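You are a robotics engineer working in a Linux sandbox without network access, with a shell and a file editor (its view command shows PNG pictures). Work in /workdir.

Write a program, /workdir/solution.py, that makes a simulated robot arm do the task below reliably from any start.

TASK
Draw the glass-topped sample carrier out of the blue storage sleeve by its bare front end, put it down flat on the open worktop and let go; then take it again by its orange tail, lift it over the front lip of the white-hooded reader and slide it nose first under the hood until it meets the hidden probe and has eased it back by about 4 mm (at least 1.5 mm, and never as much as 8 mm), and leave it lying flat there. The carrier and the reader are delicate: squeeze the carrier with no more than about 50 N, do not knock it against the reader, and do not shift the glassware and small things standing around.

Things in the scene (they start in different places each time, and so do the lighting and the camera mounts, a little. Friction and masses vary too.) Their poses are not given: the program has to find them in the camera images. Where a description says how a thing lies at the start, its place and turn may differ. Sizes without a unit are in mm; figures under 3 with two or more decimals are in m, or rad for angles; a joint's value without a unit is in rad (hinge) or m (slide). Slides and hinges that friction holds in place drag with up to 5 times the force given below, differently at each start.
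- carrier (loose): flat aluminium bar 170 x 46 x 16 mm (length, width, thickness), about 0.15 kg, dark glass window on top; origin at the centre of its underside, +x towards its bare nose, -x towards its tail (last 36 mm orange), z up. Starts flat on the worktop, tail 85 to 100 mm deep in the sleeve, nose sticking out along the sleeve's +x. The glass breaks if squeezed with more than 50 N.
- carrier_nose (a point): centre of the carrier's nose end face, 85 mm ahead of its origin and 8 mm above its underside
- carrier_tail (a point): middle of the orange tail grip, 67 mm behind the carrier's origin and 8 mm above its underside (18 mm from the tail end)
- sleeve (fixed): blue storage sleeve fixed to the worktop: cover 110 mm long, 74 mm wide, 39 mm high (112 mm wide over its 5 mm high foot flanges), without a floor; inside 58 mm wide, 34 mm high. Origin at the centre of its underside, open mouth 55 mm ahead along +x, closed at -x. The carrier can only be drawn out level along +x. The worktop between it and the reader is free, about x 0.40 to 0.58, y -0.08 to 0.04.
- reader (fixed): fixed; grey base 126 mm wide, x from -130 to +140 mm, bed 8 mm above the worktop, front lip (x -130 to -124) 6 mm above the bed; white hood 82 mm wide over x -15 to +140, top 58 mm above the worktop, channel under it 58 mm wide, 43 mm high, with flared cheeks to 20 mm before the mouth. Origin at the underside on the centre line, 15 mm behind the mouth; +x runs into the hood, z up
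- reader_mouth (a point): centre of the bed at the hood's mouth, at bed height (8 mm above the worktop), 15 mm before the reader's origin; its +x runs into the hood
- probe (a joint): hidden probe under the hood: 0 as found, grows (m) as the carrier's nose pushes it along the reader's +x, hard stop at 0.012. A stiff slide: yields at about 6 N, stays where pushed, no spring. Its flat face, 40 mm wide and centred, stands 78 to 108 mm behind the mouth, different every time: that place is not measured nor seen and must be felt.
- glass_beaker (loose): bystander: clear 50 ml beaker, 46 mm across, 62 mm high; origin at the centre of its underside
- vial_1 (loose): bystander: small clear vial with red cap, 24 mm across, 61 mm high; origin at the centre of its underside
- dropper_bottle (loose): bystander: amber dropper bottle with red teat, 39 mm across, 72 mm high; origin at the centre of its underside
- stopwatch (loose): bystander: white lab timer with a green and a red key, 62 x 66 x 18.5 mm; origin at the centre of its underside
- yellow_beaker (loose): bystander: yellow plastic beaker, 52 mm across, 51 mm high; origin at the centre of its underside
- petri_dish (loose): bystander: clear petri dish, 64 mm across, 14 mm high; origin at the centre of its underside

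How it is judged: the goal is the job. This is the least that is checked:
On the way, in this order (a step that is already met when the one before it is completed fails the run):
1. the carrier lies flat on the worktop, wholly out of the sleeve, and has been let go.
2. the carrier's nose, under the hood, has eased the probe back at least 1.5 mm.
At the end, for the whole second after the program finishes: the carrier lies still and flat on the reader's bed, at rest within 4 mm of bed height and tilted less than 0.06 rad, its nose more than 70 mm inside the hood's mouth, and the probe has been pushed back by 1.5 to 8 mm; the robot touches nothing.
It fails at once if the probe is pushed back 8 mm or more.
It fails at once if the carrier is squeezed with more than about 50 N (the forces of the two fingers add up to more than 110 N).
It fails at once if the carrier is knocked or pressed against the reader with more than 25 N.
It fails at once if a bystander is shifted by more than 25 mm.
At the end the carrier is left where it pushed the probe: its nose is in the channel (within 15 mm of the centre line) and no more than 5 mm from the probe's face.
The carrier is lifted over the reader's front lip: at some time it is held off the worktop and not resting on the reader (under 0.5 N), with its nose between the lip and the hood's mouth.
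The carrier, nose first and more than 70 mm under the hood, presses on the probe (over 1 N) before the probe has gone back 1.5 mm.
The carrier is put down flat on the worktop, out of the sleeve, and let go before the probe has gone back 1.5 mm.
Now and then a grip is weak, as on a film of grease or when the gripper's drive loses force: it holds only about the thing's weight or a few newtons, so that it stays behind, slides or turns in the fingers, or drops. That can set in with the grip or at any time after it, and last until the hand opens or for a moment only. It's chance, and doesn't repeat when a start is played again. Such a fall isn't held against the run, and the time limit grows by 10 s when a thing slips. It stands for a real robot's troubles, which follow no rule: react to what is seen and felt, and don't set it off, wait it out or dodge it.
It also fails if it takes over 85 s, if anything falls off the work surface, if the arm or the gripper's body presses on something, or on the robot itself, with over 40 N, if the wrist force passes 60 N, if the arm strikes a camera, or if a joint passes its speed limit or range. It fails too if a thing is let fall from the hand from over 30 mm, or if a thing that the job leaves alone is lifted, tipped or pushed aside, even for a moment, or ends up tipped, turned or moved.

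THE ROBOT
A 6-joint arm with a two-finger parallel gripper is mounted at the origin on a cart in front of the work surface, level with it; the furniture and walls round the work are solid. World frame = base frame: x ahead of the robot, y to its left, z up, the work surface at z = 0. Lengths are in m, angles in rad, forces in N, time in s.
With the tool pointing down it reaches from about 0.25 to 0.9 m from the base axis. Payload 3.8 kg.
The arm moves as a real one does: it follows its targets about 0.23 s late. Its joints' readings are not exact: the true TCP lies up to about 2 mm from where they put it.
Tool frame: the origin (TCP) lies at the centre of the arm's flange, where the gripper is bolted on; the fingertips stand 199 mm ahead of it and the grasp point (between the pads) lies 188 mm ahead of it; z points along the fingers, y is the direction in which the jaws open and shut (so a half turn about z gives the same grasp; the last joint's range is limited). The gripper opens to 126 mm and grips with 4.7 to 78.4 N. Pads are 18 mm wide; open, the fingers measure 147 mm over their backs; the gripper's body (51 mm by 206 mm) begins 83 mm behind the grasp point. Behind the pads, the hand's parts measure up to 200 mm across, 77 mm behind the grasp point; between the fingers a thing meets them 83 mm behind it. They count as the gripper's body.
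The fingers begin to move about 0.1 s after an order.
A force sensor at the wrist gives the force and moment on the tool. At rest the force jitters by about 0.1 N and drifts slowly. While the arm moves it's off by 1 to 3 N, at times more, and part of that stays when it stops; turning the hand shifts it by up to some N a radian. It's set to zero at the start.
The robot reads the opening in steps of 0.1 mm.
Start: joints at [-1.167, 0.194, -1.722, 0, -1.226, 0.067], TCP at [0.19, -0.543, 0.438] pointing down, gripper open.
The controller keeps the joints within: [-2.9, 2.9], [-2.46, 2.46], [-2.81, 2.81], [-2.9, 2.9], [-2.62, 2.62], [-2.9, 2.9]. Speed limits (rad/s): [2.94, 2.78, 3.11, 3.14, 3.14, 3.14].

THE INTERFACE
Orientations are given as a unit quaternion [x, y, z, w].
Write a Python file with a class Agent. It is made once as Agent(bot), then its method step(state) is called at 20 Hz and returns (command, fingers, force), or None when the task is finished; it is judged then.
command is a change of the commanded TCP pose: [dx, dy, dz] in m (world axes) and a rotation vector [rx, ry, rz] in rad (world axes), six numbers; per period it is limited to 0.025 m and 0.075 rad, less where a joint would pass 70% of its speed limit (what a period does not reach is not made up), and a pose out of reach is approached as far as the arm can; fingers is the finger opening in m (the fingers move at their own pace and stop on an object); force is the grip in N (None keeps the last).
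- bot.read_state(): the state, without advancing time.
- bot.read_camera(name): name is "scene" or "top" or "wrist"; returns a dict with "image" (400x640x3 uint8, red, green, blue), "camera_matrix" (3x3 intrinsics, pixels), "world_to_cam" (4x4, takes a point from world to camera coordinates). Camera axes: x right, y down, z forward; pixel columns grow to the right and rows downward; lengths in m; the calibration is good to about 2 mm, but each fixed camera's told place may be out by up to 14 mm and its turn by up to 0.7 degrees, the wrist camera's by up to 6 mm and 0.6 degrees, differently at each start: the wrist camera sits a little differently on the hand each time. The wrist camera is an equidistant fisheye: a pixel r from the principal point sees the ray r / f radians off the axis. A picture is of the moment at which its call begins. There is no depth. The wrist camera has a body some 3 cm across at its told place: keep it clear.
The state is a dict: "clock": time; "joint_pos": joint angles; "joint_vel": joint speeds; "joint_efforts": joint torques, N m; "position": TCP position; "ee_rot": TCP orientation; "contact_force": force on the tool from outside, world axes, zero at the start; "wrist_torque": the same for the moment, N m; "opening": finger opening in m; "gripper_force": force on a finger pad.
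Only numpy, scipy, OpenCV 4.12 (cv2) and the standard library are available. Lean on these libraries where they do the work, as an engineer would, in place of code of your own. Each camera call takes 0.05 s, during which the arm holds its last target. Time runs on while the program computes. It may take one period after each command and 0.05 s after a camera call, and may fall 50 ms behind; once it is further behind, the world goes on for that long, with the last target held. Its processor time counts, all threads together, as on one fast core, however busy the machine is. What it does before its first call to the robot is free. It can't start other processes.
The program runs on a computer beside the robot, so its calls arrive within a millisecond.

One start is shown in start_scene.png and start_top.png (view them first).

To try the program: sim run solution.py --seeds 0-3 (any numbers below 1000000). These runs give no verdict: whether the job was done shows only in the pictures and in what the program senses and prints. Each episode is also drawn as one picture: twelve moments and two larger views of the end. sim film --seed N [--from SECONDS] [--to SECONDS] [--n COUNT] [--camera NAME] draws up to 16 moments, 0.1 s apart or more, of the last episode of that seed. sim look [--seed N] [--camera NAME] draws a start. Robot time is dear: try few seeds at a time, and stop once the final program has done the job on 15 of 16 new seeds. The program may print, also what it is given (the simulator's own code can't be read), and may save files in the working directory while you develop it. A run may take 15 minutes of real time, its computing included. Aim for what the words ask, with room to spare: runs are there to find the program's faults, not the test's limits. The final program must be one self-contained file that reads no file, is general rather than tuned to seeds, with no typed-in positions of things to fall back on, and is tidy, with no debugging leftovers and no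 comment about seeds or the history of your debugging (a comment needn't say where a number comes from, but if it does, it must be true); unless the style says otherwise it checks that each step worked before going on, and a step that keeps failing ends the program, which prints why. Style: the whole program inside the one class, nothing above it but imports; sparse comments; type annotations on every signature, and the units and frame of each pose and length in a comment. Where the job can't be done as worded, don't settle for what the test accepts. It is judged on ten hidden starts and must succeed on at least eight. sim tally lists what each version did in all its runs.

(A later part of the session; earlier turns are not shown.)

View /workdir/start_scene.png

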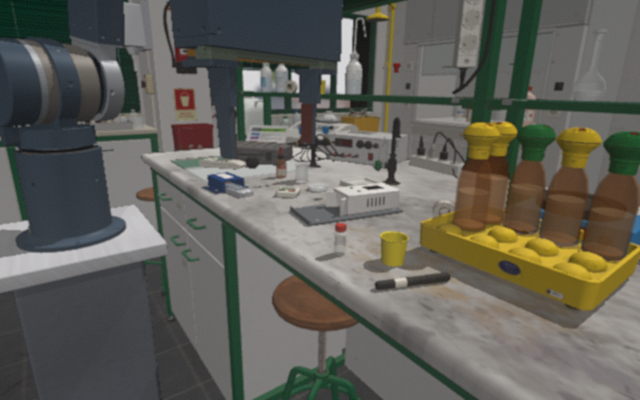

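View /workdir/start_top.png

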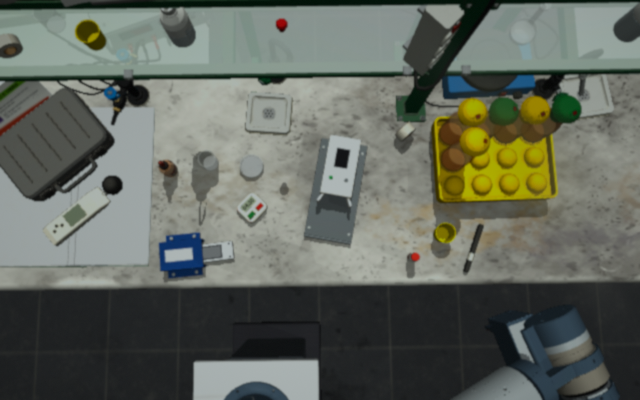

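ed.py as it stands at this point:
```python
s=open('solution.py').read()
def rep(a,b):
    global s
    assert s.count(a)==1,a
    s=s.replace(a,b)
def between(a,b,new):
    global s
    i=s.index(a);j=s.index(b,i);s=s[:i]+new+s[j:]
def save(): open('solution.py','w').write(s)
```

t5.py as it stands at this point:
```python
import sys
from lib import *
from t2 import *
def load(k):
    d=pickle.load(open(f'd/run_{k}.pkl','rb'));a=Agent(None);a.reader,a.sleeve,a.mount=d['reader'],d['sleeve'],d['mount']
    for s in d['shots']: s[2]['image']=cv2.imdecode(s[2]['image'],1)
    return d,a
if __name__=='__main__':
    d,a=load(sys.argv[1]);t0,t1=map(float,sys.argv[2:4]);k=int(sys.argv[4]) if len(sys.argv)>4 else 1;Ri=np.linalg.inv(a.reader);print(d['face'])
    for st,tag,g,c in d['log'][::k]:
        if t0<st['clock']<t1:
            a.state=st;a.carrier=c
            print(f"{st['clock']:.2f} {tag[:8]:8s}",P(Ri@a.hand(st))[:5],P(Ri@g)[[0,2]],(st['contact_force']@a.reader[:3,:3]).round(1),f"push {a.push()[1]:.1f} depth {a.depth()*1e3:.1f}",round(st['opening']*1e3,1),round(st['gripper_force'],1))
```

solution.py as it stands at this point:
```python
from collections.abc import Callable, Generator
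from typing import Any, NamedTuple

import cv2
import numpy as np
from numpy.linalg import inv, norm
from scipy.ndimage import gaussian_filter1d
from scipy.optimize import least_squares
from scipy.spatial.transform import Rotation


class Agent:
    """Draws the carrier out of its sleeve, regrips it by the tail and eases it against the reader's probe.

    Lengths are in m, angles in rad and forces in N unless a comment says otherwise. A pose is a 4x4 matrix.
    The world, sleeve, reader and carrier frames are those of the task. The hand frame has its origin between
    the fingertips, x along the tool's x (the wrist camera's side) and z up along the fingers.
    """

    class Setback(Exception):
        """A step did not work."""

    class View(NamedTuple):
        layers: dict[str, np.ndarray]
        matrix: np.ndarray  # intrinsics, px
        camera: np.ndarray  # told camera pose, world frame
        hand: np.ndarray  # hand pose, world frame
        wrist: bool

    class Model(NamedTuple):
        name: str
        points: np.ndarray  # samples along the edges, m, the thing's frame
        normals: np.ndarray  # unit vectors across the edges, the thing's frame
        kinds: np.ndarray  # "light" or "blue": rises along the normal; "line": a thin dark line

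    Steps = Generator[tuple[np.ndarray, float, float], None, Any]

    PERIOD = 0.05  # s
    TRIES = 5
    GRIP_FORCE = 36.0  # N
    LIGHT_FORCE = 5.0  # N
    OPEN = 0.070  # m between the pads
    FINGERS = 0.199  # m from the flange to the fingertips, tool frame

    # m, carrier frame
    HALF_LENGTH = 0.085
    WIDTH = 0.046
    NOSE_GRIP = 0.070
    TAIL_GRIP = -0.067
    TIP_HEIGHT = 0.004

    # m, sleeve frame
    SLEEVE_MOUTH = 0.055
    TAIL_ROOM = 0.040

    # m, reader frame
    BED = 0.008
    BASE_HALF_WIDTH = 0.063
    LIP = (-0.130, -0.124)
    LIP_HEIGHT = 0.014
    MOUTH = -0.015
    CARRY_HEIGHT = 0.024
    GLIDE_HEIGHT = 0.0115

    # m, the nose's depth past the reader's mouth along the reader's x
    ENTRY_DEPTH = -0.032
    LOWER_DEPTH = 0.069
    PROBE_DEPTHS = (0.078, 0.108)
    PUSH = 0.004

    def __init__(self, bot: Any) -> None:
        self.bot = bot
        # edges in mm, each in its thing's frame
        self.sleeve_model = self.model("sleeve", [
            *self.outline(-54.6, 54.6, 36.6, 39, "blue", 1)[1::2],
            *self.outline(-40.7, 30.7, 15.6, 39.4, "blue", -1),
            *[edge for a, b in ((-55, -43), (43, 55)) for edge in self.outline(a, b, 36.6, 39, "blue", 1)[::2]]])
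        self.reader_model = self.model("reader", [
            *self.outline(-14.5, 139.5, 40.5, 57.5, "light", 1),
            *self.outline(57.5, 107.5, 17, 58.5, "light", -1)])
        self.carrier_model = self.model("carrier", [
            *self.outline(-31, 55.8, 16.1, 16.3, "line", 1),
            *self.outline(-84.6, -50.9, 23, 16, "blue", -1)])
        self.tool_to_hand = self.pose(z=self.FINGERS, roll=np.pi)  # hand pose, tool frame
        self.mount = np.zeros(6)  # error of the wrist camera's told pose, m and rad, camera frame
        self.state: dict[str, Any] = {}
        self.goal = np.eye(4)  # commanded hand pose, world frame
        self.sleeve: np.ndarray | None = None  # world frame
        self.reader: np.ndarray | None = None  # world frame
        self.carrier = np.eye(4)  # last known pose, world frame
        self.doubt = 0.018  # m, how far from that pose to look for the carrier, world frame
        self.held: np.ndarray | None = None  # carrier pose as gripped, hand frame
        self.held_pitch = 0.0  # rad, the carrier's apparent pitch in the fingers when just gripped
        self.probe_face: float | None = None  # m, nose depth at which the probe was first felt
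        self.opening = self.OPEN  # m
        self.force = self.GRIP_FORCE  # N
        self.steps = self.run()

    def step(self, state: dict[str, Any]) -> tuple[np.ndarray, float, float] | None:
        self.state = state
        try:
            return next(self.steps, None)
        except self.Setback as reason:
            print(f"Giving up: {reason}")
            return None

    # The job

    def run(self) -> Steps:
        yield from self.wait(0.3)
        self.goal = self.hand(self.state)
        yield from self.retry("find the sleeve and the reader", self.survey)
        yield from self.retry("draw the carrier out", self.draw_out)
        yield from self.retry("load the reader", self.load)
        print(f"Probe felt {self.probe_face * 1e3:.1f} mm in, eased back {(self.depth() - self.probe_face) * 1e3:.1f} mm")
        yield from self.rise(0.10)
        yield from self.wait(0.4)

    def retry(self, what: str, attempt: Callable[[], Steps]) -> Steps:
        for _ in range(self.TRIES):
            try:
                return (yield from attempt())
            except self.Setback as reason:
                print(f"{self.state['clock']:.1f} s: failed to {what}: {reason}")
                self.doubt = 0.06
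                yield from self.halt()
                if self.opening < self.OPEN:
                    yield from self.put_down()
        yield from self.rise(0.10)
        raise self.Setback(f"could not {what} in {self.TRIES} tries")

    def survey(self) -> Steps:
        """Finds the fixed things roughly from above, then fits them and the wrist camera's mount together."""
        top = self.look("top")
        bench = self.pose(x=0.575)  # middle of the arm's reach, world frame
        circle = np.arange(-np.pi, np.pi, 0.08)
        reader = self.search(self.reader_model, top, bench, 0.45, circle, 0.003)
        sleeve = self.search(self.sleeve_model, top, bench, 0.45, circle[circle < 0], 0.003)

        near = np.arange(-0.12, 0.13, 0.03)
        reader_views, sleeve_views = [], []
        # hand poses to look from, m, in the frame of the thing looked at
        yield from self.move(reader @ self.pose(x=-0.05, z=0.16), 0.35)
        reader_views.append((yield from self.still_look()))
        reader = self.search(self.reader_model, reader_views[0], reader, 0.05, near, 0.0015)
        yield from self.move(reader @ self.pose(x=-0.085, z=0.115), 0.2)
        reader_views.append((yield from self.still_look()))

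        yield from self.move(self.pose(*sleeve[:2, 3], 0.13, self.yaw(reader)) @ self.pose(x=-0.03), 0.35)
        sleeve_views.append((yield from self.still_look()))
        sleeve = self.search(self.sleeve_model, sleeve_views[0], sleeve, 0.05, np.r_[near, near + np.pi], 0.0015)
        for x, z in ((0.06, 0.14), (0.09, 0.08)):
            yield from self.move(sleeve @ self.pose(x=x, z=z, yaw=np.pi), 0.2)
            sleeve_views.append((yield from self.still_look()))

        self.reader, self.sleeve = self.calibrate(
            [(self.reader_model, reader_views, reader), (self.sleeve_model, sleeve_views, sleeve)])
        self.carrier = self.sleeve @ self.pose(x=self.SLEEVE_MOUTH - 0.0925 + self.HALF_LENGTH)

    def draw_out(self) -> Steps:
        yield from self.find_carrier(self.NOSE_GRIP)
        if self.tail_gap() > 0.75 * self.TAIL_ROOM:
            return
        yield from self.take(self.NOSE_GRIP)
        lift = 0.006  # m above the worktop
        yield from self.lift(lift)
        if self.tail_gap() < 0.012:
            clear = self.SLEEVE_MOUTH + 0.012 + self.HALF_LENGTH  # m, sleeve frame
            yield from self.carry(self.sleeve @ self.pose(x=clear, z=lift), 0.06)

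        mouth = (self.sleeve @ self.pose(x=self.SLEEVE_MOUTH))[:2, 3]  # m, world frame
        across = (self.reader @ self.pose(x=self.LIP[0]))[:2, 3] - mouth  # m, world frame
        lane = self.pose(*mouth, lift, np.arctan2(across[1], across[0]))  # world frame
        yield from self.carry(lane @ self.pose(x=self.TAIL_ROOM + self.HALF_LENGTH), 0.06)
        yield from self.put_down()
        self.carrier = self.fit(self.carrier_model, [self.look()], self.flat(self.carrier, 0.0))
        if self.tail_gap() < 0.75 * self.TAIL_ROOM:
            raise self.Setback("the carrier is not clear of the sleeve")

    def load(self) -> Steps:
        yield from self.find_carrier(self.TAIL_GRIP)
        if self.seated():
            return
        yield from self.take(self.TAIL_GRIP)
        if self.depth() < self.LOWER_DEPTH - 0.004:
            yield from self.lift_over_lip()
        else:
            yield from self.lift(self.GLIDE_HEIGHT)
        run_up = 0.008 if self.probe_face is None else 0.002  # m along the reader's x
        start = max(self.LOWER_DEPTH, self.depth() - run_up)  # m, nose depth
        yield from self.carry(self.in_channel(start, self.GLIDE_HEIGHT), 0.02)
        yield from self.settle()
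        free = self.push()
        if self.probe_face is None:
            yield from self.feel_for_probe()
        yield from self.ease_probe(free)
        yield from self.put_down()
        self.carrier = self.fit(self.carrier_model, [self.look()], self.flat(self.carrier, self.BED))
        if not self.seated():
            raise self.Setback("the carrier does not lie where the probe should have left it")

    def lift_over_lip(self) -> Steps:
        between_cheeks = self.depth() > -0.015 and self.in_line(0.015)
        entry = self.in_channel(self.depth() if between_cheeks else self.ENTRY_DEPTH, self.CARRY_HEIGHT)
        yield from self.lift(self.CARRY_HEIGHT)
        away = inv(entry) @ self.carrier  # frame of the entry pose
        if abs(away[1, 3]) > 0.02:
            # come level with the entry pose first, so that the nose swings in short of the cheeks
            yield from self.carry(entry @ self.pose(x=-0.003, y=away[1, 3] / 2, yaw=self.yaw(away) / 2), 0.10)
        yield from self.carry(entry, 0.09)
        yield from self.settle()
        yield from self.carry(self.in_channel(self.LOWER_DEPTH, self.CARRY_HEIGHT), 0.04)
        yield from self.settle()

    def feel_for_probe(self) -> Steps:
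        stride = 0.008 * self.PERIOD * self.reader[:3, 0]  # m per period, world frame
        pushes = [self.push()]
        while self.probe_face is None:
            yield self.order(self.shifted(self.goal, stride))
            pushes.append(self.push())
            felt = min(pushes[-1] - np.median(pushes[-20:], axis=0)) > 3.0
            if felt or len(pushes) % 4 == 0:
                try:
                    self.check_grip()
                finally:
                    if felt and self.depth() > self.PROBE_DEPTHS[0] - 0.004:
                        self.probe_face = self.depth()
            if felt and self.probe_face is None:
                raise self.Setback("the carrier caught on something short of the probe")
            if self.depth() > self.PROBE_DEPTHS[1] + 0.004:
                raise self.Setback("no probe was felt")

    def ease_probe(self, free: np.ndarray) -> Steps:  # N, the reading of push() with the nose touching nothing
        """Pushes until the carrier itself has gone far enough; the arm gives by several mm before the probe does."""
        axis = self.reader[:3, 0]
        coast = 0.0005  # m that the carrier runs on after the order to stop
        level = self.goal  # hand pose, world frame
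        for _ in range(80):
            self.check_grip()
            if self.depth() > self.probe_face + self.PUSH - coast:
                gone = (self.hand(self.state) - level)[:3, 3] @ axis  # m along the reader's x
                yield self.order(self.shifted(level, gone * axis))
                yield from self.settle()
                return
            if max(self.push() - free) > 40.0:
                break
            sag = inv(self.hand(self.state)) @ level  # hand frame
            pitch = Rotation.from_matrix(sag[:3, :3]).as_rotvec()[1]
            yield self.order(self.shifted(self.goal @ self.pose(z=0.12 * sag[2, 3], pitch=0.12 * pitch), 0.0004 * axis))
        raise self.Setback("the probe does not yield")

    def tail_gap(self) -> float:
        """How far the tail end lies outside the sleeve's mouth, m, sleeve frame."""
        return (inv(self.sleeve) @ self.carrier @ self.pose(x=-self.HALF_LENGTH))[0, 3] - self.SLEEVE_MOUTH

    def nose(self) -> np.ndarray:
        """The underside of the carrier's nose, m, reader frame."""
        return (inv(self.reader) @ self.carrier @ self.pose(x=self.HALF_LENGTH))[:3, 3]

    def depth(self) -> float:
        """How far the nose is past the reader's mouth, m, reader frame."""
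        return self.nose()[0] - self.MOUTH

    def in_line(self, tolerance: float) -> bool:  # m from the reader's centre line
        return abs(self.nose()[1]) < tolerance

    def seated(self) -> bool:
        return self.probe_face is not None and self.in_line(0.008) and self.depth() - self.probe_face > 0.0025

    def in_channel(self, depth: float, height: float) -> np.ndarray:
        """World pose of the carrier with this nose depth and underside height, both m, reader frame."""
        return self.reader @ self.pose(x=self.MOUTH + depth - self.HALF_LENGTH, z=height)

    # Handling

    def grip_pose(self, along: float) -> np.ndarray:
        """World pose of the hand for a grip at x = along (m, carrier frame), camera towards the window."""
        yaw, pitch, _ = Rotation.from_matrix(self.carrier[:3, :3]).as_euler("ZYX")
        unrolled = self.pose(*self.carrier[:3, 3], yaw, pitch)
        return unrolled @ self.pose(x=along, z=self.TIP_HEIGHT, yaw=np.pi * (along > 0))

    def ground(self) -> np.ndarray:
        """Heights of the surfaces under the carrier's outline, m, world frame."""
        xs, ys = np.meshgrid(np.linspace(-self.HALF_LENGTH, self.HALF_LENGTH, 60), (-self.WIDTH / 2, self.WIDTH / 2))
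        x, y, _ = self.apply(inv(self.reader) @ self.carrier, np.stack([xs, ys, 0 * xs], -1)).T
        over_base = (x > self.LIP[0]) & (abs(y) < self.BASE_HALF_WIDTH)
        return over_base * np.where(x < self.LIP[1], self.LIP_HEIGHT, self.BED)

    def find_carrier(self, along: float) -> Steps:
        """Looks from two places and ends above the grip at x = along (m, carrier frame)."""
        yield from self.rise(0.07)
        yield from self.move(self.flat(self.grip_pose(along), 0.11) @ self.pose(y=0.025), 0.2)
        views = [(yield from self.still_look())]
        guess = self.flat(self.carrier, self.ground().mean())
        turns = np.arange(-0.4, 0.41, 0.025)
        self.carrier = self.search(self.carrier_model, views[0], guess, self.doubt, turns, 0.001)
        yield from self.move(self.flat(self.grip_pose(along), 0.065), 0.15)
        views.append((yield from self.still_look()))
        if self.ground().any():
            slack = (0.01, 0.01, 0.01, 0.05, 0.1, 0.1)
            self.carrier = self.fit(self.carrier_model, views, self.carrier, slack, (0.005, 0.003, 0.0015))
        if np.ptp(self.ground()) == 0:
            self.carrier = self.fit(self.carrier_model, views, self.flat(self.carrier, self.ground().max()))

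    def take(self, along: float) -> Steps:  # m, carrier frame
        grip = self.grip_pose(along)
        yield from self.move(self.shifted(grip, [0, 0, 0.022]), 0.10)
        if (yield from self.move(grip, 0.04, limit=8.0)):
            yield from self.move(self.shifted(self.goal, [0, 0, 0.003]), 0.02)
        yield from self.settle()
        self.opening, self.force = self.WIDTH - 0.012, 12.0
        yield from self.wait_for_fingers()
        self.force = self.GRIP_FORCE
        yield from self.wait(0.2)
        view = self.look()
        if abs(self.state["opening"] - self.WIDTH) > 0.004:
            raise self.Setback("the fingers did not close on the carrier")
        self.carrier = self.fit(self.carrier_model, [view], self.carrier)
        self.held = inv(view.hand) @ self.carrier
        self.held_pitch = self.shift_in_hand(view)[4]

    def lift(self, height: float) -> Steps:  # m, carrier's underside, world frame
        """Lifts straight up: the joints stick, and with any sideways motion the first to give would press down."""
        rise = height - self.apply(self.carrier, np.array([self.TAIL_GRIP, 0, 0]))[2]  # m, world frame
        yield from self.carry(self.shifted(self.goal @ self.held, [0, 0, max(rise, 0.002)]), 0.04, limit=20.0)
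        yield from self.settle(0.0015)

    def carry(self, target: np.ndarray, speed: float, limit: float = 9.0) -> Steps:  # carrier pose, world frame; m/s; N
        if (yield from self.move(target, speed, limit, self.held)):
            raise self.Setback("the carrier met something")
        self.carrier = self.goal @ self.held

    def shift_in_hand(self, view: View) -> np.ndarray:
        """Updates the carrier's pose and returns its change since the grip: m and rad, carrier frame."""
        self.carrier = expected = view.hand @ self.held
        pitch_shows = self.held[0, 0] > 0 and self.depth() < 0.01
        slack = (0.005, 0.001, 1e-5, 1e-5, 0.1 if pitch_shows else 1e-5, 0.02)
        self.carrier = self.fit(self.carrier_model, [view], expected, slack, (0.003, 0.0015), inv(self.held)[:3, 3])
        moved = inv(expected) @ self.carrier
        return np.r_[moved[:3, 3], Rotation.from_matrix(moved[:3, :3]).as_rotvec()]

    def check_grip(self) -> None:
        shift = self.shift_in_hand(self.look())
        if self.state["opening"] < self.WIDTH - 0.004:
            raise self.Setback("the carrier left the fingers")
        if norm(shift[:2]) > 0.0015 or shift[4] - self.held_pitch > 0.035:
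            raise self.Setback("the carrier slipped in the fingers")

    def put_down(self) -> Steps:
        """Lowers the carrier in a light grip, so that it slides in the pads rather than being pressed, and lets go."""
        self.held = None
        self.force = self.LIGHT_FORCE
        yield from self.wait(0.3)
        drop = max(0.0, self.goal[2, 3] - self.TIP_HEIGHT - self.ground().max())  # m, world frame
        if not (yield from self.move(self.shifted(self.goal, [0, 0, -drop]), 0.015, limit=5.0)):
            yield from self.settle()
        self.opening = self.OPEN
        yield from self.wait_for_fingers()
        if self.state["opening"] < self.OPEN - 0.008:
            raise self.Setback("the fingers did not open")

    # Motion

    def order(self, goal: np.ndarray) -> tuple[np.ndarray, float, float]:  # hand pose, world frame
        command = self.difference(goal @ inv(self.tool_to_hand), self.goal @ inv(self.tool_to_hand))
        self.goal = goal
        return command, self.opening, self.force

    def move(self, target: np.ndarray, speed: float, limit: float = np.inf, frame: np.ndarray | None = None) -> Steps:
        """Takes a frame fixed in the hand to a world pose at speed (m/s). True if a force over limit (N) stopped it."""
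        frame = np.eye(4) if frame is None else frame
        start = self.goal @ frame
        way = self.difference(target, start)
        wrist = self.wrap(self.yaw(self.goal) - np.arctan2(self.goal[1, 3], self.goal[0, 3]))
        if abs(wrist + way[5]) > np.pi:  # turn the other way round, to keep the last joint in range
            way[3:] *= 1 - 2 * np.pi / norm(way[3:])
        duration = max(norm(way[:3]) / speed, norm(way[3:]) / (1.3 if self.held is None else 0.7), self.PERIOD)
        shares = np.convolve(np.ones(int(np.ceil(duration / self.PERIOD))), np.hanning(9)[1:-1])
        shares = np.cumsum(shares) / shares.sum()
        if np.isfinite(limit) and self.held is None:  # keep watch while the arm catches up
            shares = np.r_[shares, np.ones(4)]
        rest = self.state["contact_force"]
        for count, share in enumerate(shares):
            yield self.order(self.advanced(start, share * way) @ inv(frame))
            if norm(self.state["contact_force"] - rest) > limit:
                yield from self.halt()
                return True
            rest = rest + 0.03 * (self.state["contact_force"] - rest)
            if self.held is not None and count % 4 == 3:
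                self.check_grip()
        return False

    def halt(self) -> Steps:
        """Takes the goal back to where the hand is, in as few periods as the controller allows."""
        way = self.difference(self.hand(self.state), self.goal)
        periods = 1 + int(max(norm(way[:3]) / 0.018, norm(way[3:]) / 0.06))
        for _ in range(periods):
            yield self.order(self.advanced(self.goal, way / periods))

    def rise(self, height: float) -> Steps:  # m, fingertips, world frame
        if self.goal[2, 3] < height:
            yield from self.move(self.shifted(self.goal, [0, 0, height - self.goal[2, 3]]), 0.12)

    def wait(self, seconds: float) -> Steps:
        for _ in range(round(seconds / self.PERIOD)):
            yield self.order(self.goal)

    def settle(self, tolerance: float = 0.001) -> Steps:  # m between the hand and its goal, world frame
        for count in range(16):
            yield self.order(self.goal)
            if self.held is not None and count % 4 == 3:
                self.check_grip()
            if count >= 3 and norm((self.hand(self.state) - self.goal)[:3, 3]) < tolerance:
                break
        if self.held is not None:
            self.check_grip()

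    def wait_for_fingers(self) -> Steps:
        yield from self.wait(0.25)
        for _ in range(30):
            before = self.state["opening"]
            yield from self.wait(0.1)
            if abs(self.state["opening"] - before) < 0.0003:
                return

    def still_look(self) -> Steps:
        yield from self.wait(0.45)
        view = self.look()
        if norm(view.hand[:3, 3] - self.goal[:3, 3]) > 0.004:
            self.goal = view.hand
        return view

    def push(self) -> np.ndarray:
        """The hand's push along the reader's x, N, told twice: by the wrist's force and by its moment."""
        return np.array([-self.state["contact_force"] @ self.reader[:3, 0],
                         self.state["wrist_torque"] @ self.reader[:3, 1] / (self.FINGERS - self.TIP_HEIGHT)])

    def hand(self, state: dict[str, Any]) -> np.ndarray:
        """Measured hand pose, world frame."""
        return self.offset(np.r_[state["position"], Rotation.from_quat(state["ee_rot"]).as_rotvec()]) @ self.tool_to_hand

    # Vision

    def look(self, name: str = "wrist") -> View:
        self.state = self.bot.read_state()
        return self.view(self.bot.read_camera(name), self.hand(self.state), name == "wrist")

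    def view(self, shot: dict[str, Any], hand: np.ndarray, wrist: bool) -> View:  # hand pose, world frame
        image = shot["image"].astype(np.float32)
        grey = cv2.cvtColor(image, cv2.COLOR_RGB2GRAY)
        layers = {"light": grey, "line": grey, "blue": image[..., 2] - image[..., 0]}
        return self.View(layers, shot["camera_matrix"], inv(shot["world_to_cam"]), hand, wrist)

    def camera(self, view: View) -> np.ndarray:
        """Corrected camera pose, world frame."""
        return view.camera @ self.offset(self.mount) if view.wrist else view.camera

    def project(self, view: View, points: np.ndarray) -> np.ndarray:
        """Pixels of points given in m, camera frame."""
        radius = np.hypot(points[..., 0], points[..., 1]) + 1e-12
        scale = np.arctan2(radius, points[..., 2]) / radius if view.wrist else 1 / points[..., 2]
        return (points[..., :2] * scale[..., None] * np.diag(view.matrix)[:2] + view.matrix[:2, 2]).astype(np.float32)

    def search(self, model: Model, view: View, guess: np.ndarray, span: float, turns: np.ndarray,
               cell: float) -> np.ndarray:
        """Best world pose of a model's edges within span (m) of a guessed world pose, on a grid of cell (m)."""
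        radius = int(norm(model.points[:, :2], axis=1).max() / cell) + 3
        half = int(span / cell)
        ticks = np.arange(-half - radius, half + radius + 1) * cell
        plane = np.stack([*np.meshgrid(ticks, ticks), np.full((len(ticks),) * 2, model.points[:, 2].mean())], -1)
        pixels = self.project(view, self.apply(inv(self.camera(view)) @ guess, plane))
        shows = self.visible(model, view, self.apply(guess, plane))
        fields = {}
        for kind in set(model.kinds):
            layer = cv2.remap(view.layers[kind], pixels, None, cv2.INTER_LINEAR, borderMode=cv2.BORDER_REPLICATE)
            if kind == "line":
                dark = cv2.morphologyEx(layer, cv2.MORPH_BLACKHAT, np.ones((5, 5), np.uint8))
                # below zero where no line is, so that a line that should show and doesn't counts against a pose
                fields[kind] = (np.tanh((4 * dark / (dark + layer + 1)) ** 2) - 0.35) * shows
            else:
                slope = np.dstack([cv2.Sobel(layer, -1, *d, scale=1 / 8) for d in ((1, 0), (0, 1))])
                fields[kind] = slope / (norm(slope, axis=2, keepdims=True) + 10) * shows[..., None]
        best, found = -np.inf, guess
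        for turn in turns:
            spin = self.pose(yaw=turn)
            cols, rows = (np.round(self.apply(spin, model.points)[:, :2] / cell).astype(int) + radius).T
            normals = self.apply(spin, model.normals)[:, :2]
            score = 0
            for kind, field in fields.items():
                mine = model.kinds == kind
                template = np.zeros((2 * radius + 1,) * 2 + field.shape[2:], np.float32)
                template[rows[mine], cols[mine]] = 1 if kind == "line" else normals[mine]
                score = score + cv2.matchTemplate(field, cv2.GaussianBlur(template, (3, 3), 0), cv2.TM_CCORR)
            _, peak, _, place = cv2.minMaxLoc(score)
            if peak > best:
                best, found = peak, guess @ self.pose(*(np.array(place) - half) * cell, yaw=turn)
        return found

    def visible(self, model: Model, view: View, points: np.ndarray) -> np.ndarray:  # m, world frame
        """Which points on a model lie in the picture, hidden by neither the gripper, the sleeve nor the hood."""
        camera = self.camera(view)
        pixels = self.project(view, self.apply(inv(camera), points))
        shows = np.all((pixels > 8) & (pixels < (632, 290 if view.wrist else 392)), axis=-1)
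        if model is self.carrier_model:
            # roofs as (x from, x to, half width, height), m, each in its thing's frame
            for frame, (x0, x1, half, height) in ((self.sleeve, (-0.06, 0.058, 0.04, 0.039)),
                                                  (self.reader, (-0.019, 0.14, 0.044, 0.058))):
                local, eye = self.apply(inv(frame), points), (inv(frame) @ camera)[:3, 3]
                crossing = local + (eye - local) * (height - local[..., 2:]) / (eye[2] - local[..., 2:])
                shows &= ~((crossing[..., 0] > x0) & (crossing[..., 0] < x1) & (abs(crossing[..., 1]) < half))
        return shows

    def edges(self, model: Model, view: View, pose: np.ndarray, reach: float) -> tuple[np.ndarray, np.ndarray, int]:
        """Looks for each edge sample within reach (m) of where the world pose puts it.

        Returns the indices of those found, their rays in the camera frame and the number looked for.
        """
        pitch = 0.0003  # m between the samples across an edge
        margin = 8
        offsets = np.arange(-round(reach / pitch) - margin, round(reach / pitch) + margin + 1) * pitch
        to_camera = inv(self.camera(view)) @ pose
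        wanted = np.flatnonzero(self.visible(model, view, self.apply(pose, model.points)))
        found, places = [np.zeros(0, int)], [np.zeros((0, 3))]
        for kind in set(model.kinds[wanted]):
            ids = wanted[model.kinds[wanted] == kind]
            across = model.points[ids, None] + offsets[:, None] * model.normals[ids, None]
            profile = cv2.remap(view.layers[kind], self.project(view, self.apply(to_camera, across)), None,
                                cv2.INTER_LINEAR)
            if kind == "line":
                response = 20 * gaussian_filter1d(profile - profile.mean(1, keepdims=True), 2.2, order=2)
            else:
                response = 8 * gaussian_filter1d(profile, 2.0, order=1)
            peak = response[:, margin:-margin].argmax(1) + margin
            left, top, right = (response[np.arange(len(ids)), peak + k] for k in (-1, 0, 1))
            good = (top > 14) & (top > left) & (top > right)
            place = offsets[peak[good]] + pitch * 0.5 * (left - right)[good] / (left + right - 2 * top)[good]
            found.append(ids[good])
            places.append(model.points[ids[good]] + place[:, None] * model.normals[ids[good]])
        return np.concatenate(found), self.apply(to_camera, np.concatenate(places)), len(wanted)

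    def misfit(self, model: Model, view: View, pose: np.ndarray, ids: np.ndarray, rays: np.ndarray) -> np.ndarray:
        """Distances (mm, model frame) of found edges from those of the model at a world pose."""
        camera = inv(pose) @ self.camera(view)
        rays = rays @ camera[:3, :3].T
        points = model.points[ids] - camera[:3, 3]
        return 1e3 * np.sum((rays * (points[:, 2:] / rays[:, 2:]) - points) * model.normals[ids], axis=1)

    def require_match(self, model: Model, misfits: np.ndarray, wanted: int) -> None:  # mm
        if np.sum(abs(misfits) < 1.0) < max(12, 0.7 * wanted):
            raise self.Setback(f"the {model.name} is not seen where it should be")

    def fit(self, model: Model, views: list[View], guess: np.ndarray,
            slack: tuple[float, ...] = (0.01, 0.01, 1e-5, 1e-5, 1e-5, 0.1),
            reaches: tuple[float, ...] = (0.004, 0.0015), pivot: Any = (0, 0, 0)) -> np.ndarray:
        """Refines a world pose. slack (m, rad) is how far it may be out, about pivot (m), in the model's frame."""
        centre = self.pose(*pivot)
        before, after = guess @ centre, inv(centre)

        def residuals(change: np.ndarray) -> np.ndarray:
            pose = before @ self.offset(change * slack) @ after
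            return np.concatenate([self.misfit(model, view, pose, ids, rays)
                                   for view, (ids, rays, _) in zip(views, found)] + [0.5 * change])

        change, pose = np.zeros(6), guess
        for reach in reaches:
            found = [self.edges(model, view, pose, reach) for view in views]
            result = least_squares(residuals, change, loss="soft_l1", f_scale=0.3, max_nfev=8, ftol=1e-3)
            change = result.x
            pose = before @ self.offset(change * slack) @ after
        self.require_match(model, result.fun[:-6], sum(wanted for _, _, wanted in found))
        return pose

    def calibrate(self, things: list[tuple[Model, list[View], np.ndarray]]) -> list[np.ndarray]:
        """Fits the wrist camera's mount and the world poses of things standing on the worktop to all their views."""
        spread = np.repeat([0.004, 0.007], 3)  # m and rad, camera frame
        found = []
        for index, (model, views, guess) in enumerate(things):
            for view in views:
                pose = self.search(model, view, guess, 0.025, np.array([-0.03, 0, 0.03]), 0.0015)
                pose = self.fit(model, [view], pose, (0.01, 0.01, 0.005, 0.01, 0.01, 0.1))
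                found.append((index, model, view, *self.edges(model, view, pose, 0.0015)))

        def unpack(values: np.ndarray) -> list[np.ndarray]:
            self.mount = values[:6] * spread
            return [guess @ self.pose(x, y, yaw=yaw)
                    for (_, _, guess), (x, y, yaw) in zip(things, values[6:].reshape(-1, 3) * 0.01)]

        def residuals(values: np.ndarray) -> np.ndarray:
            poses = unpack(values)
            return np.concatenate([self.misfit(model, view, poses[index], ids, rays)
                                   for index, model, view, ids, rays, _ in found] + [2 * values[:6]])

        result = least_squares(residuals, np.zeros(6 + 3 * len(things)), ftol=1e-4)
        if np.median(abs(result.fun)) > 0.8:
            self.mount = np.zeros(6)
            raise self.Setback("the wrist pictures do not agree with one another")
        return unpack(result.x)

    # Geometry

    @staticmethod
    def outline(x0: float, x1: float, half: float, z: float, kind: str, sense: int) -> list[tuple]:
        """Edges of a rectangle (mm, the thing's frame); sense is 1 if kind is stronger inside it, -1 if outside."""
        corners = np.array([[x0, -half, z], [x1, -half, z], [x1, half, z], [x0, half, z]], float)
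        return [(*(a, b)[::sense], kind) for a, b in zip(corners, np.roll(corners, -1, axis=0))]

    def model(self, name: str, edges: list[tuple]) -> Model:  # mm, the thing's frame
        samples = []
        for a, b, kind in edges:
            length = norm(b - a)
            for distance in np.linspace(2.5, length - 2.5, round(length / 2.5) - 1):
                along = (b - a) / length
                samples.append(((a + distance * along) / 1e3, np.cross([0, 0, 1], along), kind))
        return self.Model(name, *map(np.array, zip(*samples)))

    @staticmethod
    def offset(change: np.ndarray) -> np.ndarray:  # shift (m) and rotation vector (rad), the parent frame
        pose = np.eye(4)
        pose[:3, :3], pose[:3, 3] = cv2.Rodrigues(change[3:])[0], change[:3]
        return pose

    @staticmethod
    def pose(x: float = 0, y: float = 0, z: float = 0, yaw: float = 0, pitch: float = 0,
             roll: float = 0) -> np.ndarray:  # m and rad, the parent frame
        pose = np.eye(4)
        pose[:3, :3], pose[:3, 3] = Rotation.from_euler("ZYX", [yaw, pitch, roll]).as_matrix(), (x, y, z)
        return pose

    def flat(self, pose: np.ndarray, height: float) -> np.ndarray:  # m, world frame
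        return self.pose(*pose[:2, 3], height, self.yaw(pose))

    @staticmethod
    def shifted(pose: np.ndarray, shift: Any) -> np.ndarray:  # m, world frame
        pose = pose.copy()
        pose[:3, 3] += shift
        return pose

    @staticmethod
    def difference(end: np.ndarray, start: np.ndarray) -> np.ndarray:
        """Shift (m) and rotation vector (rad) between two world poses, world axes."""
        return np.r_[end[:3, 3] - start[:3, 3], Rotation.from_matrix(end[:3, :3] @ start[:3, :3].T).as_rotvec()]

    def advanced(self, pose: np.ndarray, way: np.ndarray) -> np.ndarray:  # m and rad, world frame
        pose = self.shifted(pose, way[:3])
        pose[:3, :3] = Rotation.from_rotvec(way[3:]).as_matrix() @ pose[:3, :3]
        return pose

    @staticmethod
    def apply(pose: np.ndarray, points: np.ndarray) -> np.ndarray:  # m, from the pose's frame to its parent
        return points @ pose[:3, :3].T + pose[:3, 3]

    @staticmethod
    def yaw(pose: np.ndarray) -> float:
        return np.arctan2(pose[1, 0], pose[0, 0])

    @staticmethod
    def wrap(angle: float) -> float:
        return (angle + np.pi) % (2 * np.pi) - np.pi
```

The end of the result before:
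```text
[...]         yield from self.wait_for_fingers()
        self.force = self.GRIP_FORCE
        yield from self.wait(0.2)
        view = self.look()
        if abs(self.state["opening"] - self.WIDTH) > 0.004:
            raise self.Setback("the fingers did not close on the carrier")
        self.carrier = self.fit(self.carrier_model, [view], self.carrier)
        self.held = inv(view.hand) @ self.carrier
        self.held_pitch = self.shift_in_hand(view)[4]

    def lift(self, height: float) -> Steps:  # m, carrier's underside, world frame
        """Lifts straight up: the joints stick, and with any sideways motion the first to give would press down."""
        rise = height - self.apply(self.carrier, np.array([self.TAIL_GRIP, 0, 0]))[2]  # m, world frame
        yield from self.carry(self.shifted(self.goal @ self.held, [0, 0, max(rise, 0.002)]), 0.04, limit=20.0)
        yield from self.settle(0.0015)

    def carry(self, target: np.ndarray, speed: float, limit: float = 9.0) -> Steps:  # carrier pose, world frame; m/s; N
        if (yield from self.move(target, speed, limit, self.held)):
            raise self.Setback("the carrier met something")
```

```bash
cd /workdir; python3 - <<'E'
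from ed import *
rep('''        self.goal = self.hand(self.state)
        yield from self.retry("find''','''        self.goal = self.home = self.hand(self.state)
        yield from self.retry("find''')
rep('''        self.sleeve: np''','''        self.home = np.eye(4)  # hand pose at the start, world frame
        self.sleeve: np''')
rep('''        top = self.look("top")
''','''        if self.goal is not self.home:  # out of the top camera's way
            yield from self.move(self.home, 0.35)
            yield from self.wait(0.4)
        top = self.look("top")
''')
rep('''        print(f"Probe felt {self.probe_face * 1e3:.1f} mm in, eased back {(self.depth() - self.probe_face) * 1e3:.1f} mm")
        yield from self.rise(0.10)
''','''        pushed = self.depth() - self.probe_face  # m along the reader's x
        print(f"Probe felt {self.probe_face * 1e3:.1f} mm in and eased back {pushed * 1e3:.1f} mm")
        yield from self.rise(self.CLEAR_HEIGHT)
''')
rep("        yield from self.rise(0.10)\n        raise","        yield from self.rise(self.CLEAR_HEIGHT)\n        raise")
rep("yield from self.rise(0.07)","yield from self.rise(self.CLEAR_HEIGHT)")
rep("    FINGERS = 0.199","    CLEAR_HEIGHT = 0.075  # m, fingertips clear of the sleeve and the hood, world frame\n    FINGERS = 0.199")
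rep("    SLEEVE_MOUTH = 0.055\n","    SLEEVE_MOUTH = 0.055\n    STORED_DEPTH = 0.0925\n")
rep("self.SLEEVE_MOUTH - 0.0925","self.SLEEVE_MOUTH - self.STORED_DEPTH")
rep("self.doubt = 0.06\n","self.doubt = 0.06  # m, world frame\n")
rep("bench, 0.45, circle, 0.003)","bench, 0.45, circle, 0.003)  # world frame")
rep("circle[circle < 0], 0.003)","circle[circle < 0], 0.003)  # world frame")
rep('''        if self.tail_gap() < 0.012:
            clear = self.SLEEVE_MOUTH + 0.012 + self.HALF_LENGTH  # m, sleeve frame
            yield from self.carry(self.sleeve @ self.pose(x=clear, z=lift), 0.06)
''','''        gap = 0.012  # m between mouth and tail before the carrier may turn, sleeve frame
        if self.tail_gap() < gap:
            yield from self.carry(self.sleeve @ self.pose(x=self.SLEEVE_MOUTH + gap + self.HALF_LENGTH, z=lift), 0.06)
''')
rep("lift = 0.006  # m above the worktop","lift = 0.006  # m above the worktop, world frame")
rep("if self.depth() < self.LOWER_DEPTH - 0.004:","if self.depth() < self.LOWER_DEPTH - 0.004:  # m, reader frame: the tail is not yet past the lip")
rep("self.in_line(0.015)\n","self.in_line(0.015)  # m, reader frame\n")
rep("else self.ENTRY_DEPTH, self.CARRY_HEIGHT)\n","else self.ENTRY_DEPTH, self.CARRY_HEIGHT)  # world frame\n")
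rep("# frame of the entry pose","# m, frame of the entry pose")
rep("        pushes = [self.push()]\n","        margin = 0.004  # m, reader frame\n        pushes = [self.push()]\n")
rep("self.PROBE_DEPTHS[0] - 0.004","self.PROBE_DEPTHS[0] - margin");rep("self.PROBE_DEPTHS[1] + 0.004","self.PROBE_DEPTHS[1] + margin")
rep("coast = 0.0005  # m that the carrier runs on after the order to stop","stride = 0.0004 * axis  # m per picture, world frame\n        coast = 0.0005  # m that the carrier runs on after the order to stop, reader frame")
rep("pitch=0.12 * pitch), 0.0004 * axis))","pitch=0.12 * pitch), stride))")
rep("    def seated(self) -> bool:\n","    def seated(self) -> bool:  # m, reader frame\n")
rep("unrolled = self.pose(*self.carrier[:3, 3], yaw, pitch)","unrolled = self.pose(*self.carrier[:3, 3], yaw, pitch)  # world frame")
rep('''        yield from self.move(self.flat(self.grip_pose(along), 0.11)''','''        # heights in m, world frame; the step aside in m, hand frame
        yield from self.move(self.flat(self.grip_pose(along), 0.11)''')
rep("guess = self.flat(self.carrier, self.ground().mean())","guess = self.flat(self.carrier, self.ground().mean())  # world frame")
rep("slack = (0.01, 0.01, 0.01, 0.05, 0.1, 0.1)","slack = (0.01, 0.01, 0.01, 0.05, 0.1, 0.1)  # m and rad, carrier frame: it may lie tilted on the reader")
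rep("        grip = self.grip_pose(along)\n","        grip = self.grip_pose(along)  # hand pose; it and the shifts from it are in m, world frame\n")
rep("self.carrier = expected = view.hand @ self.held","self.carrier = expected = view.hand @ self.held  # world frame")
rep("else 1e-5, 0.02)","else 1e-5, 0.02)  # m and rad, carrier frame")
rep("self.held_pitch > 0.035:","self.held_pitch > 0.035:  # m and rad, carrier frame")
rep("start = self.goal @ frame\n","start = self.goal @ frame  # world frame\n")
rep("self.goal[:3, 3]) > 0.004:","self.goal[:3, 3]) > 0.004:  # m, world frame: the arm fell short of its orders")
rep("pitch = 0.0003  # m between the samples across an edge","spacing = 0.0003  # m between the samples across an edge, model frame")
rep("np.arange(-round(reach / pitch) - margin, round(reach / pitch) + margin + 1) * pitch","np.arange(-round(reach / spacing) - margin, round(reach / spacing) + margin + 1) * spacing")
rep("+ pitch * 0.5 *","+ spacing * 0.5 *")
rep("to_camera = inv(self.camera(view)) @ pose","to_camera = inv(self.camera(view)) @ pose  # model pose, camera frame")
rep("camera = inv(pose) @ self.camera(view)","camera = inv(pose) @ self.camera(view)  # model frame")
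rep("        camera = self.camera(view)\n","        camera = self.camera(view)  # world frame\n")
rep("    def yaw(pose: np.ndarray) -> float:","    def yaw(pose: np.ndarray) -> float:  # rad, the pose's parent frame")
rep("ticks = np.arange(-half - radius, half + radius + 1) * cell","ticks = np.arange(-half - radius, half + radius + 1) * cell  # m, frame of the guess")
save()
E
awk 'length>120{print FILENAME": "FNR": "length}' solution.py
for s in $(seq 100 123); do sim look --seed $s --camera top; done | awk '{print $2}' > looks.txt
cat > t11.py <<'E'
from t5 import *
t=pickle.load(open('d/p0.pkl','rb'))[1]['top'];a=Agent(None);ims=[]
circle=np.arange(-np.pi,np.pi,0.08);bench=a.pose(x=0.575)
for f in open('looks.txt').read().split():
    im=cv2.imread(f);top=a.view(dict(t,image=im[...,::-1]),np.eye(4),False)
    for m,c in ((a.reader_model,circle),(a.sleeve_model,circle[circle<0])):
        p=a.search(m,top,bench,0.45,c,0.003);print(P(p)[[0,1,3]],end=' ')
        for q in a.project(top,a.apply(np.linalg.inv(top.camera)@p,m.points)): cv2.circle(im,(int(q[0]),int(q[1])),0,(0,0,255))
    print();ims.append(im[100:300,140:480])
cv2.imwrite('m.png',np.vstack([np.hstack(ims[i:i+4]) for i in range(0,24,4)]))
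E
python3 t11.py
```

View /workdir/m.png

```text
solution.py: 450: 121
[ 575.   -303.     -5.82] [ 470.    171.   -106.66] 
[ 536.   -288.     -1.24] [437.   162.   -88.33] 
[ 647.   -279.     -5.82] [461.   177.   -97.49] 
[ 581.   -213.      3.35] [431.   210.   -79.16] 
[ 629.   -246.     -1.24] [515.   171.   -97.49] 
[ 611.   -279.      3.35] [476.   198.   -88.33] 
[ 602.   -267.    -14.99] [527.   189.   -92.91] 
[ 545.  -222.   -10.4] [434.   171.   -83.74] 
[ 548.   -327.     -1.24] [461.   111.   -97.49] 
[ 596.   -210.     -5.82] [473.   198.   -97.49] 
[ 509.  -240.   -10.4] [443.   201.   -92.91] 
[ 608.   -291.      3.35] [449.   156.   -83.74] 
[ 602.   -237.      3.35] [ 446.    189.   -106.66] 
[ 596.   -198.     -1.24] [467.   198.   -88.33] 
[ 569.   -327.    -14.99] [449.   129.   -83.74] 
[ 530.  -348.   -10.4] [431.   102.   -79.16] 
[ 602.  -228.   -10.4] [467.   240.   -79.16] 
[ 599.  -243.   -10.4] [524.   162.   -97.49] 
[ 536.   -246.      3.35] [455.   171.   -97.49] 
[ 572.   -186.      7.93] [470.   210.   -97.49] 
[ 599.   -222.     -1.24] [476.   174.   -83.74] 
[ 563.   -312.      3.35] [458.   153.   -88.33] 
[ 632.   -183.     -1.24] [503.   189.   -97.49] 
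[ 647.  -198.   -10.4] [527.   177.   -97.49]
```

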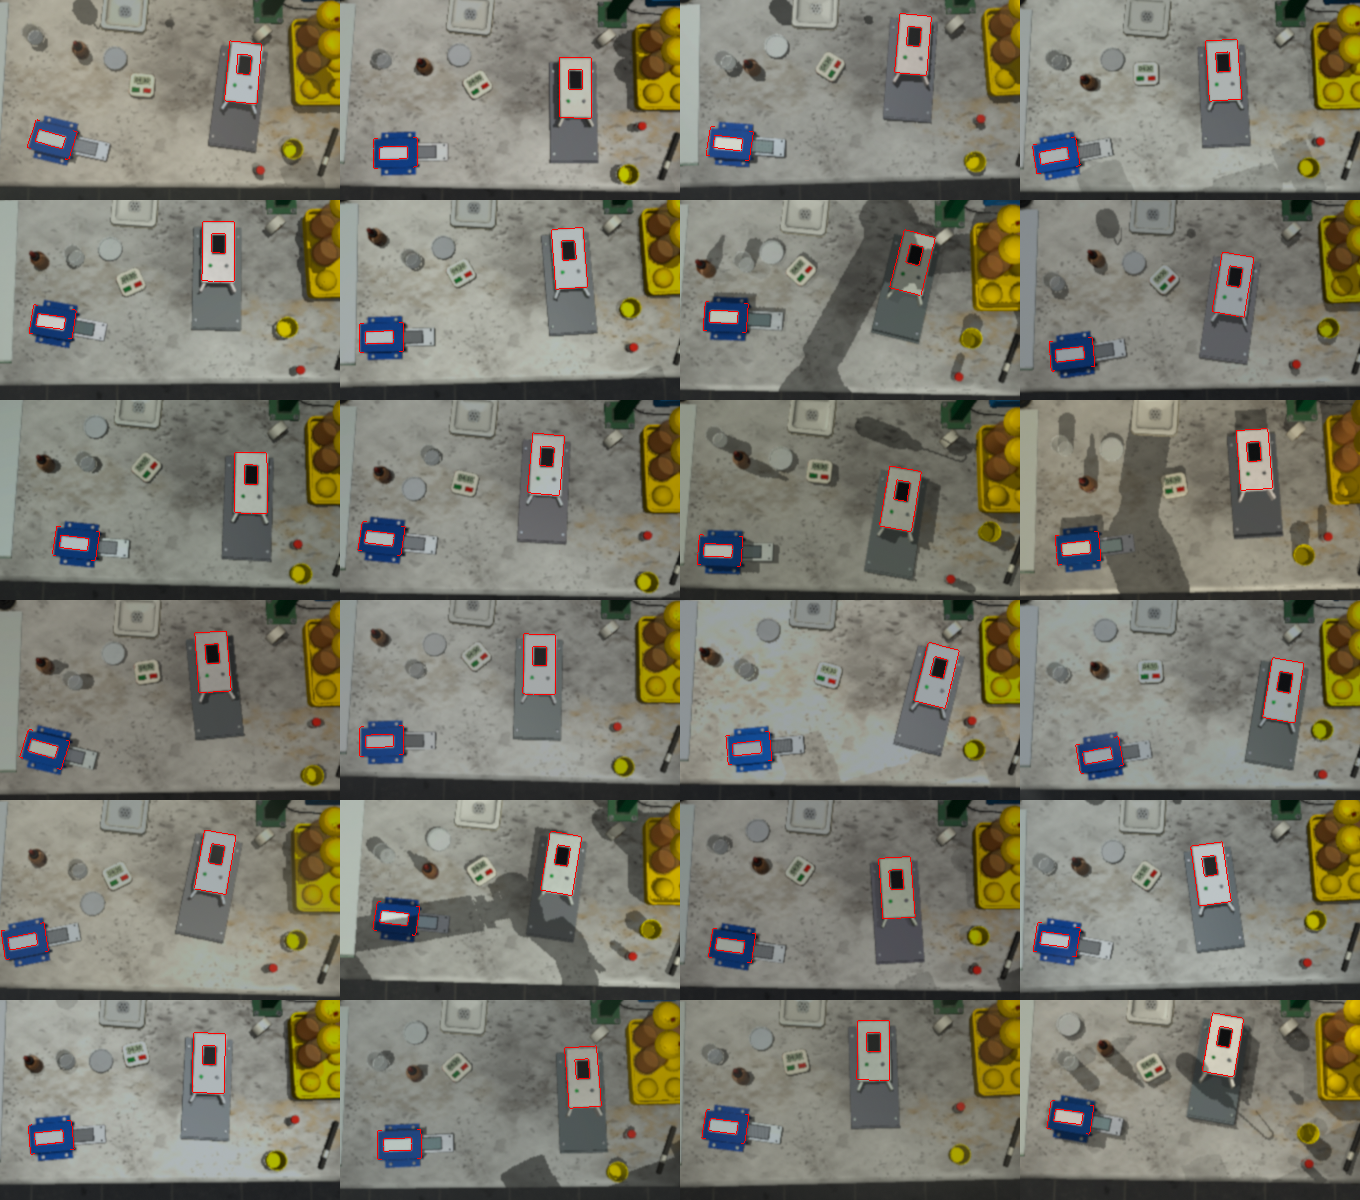

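```bash
cd /workdir; sed -i 's/lift = 0.006  # m above the worktop, world frame/lift = 0.011  # m above the worktop, world frame/' solution.py; sed -n 450p solution.py; cat solution.py devtail.py > dev.py; rm d/run_*; sim run dev.py --seeds 116-117; sim run dev.py --seeds 110-111;  sim run dev.py --seeds 106; python3 t6.py $(ls d/run_* | tr -dc '0-9\n')
```

```text
        return self.offset(np.r_[state["position"], Rotation.from_quat(state["ee_rot"]).as_rotvec()]) @ self.tool_to_hand
seed 116: ran (53.82 s, 1.22 s of it while the program computed)
  peaks (forces smoothed over 0.04 s; joint_speed as a share of its limit): {'wrist_N': 9.16, 'joint_speed': 0.45}
  printed:
    held [69.4, 0.7, -4.5, 180.0, -0.1, -0.0] 0.0457 36.0
    held [66.8, 0.1, -4.6, -0.4, 0.1, -0.0] 0.0457 36.0
    Probe felt 105.3 mm in and eased back 4.1 mm
    key 96387 end 52.4
    forces {'put_down': (8.5, 49.6), 'ease_probe': (9.2, 48.3), '': (6.8, 51.5)}
    reader [602.2, -259.9, 0.0, -10.7, 0.0, 0.0] sleeve [453.1, 197.9, 0.0, -77.5, 0.0, 0.0] mount [ 2.1  5.5 -1.7 -5.2  0.2  0.5] carrier/reader [9.4, 0.1, 8.0, -0.1, 0.0, 0.0]
seed 117: ran (50.4 s, 1.7 s of it while the program computed)
  peaks (forces smoothed over 0.04 s; joint_speed as a share of its limit): {'wrist_N': 12.18, 'joint_speed': 0.44}
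  printed:
    held [69.3, 0.3, -4.5, -179.9, -0.1, -0.0] 0.0457 36.0
    held [66.5, -0.2, -4.6, -0.2, 0.1, -0.0] 0.0457 36.0
    Probe felt 76.8 mm in and eased back 3.9 mm
    key 30720 end 48.9
    forces {'put_down': (11.6, 45.1), 'ease_probe': (12.2, 44.1), '': (7.2, 48.0)}
    reader [583.1, -248.2, 0.0, -7.3, 0.0, 0.0] sleeve [495.5, 164.6, 0.0, -94.2, 0.0, 0.0] mount [ 0.2  4.8 -6.   0.5 -5.7  0.4] carrier/reader [-19.4, 0.5, 8.0, 0.2, 0.0, 0.0]
seed 116 drawn, picture: /workdir/pics/film_17_116.png
seed 117 drawn, picture: /workdir/pics/film_17_117.png
2 run
seed 110: ran (49.35 s, 1.3 s of it while the program computed)
  peaks (forces smoothed over 0.04 s; joint_speed as a share of its limit): {'wrist_N': 12.2, 'joint_speed': 0.45}
  printed:
    held [69.1, 0.0, -4.5, -180.0, -0.1, -0.0] 0.0457 36.0
    held [66.6, -0.3, -4.6, -0.1, 0.1, -0.0] 0.0457 36.0
    Probe felt 78.3 mm in and eased back 3.9 mm
    key 31800 end 47.9
    forces {'put_down': (11.7, 45.1), 'ease_probe': (12.3, 43.6), '': (7.7, 46.8)}
    reader [510.2, -263.2, 0.0, -8.5, 0.0, 0.0] sleeve [430.3, 179.5, 0.0, -89.9, 0.0, 0.0] mount [-0.1 -2.8  0.5 -0.8 -1.   0.4] carrier/reader [-17.8, 0.6, 8.0, 0.2, 0.0, 0.0]
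seed 111: ran (49.83 s, 1.33 s of it while the program computed)
  peaks (forces smoothed over 0.04 s; joint_speed as a share of its limit): {'wrist_N': 12.16, 'joint_speed': 0.45}
  printed:
    held [69.5, -0.3, -4.5, -179.7, -0.1, -0.0] 0.0457 36.0
    held [66.4, -0.8, -4.6, 0.0, 0.1, -0.0] 0.0457 36.0
    Probe felt 79.9 mm in and eased back 3.9 mm
    key 80461 end 48.4
    forces {'put_down': (11.6, 45.5), 'ease_probe': (12.2, 44.0), '': (7.8, 47.6)}
    reader [598.9, -290.3, 0.0, 2.4, 0.0, 0.0] sleeve [451.5, 158.7, 0.0, -85.0, 0.0, 0.0] mount [ 0.  -1.3 -0.5 -2.4 -4.  -0.2] carrier/reader [-16.2, 0.7, 8.0, 0.2, 0.0, -0.0]
seed 110 drawn, picture: /workdir/pics/film_19_110.png
seed 111 drawn, picture: /workdir/pics/film_19_111.png
2 run
seed 106: ran (55.31 s, 1.66 s of it while the program computed)
  peaks (forces smoothed over 0.04 s; joint_speed as a share of its limit): {'wrist_N': 12.13, 'joint_speed': 0.44}
  printed:
    held [69.5, 0.0, -4.5, -179.8, -0.1, -0.0] 0.0457 36.0
    held [66.4, -0.5, -4.6, -0.0, 0.1, -0.0] 0.0457 36.0
    Probe felt 106.2 mm in and eased back 3.8 mm
    key 99383 end 53.9
    forces {'put_down': (11.4, 50.0), 'ease_probe': (12.3, 48.4), '': (7.7, 53.0)}
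    reader [602.3, -304.5, 0.0, -12.7, 0.0, 0.0] sleeve [517.9, 151.9, 0.0, -90.9, 0.0, 0.0] mount [-1.5  1.   0.4  0.9  4.4 -3.4] carrier/reader [10.0, 0.3, 8.0, 0.1, 0.0, 0.0]
seed 106 drawn, picture: /workdir/pics/film_20_106.png
1 run
30720 max dev x,y,yaw,pitch [0.22 0.08 0.12 0.61] min match 1.0 | vs hood dx -0.2 0.3 nose y 0.1 1.2 | push 4.2 -0.08
31800 max dev x,y,yaw,pitch [0.27 0.06 0.08 0.82] min match 1.0 | vs hood dx 0.3 0.6 nose y -0.4 1.1 | push 4.3 -0.04
80461 max dev x,y,yaw,pitch [0.29 0.06 0.18 0.46] min match 0.98 | vs hood dx -1.0 -0.9 nose y -0.1 1.9 | push 4.3 -0.06
96387 max dev x,y,yaw,pitch [0.36 0.11 0.08 0.89] min match 1.0 | vs hood dx -0.0 0.4 nose y -0.4 0.6 | push 4.3 0.03
99383 max dev x,y,yaw,pitch [0.28 0.31 0.19 0.83] min match 0.95 | vs hood dx -0.7 -0.1 nose y -0.3 1.0 | push 4.1 -0.1
```

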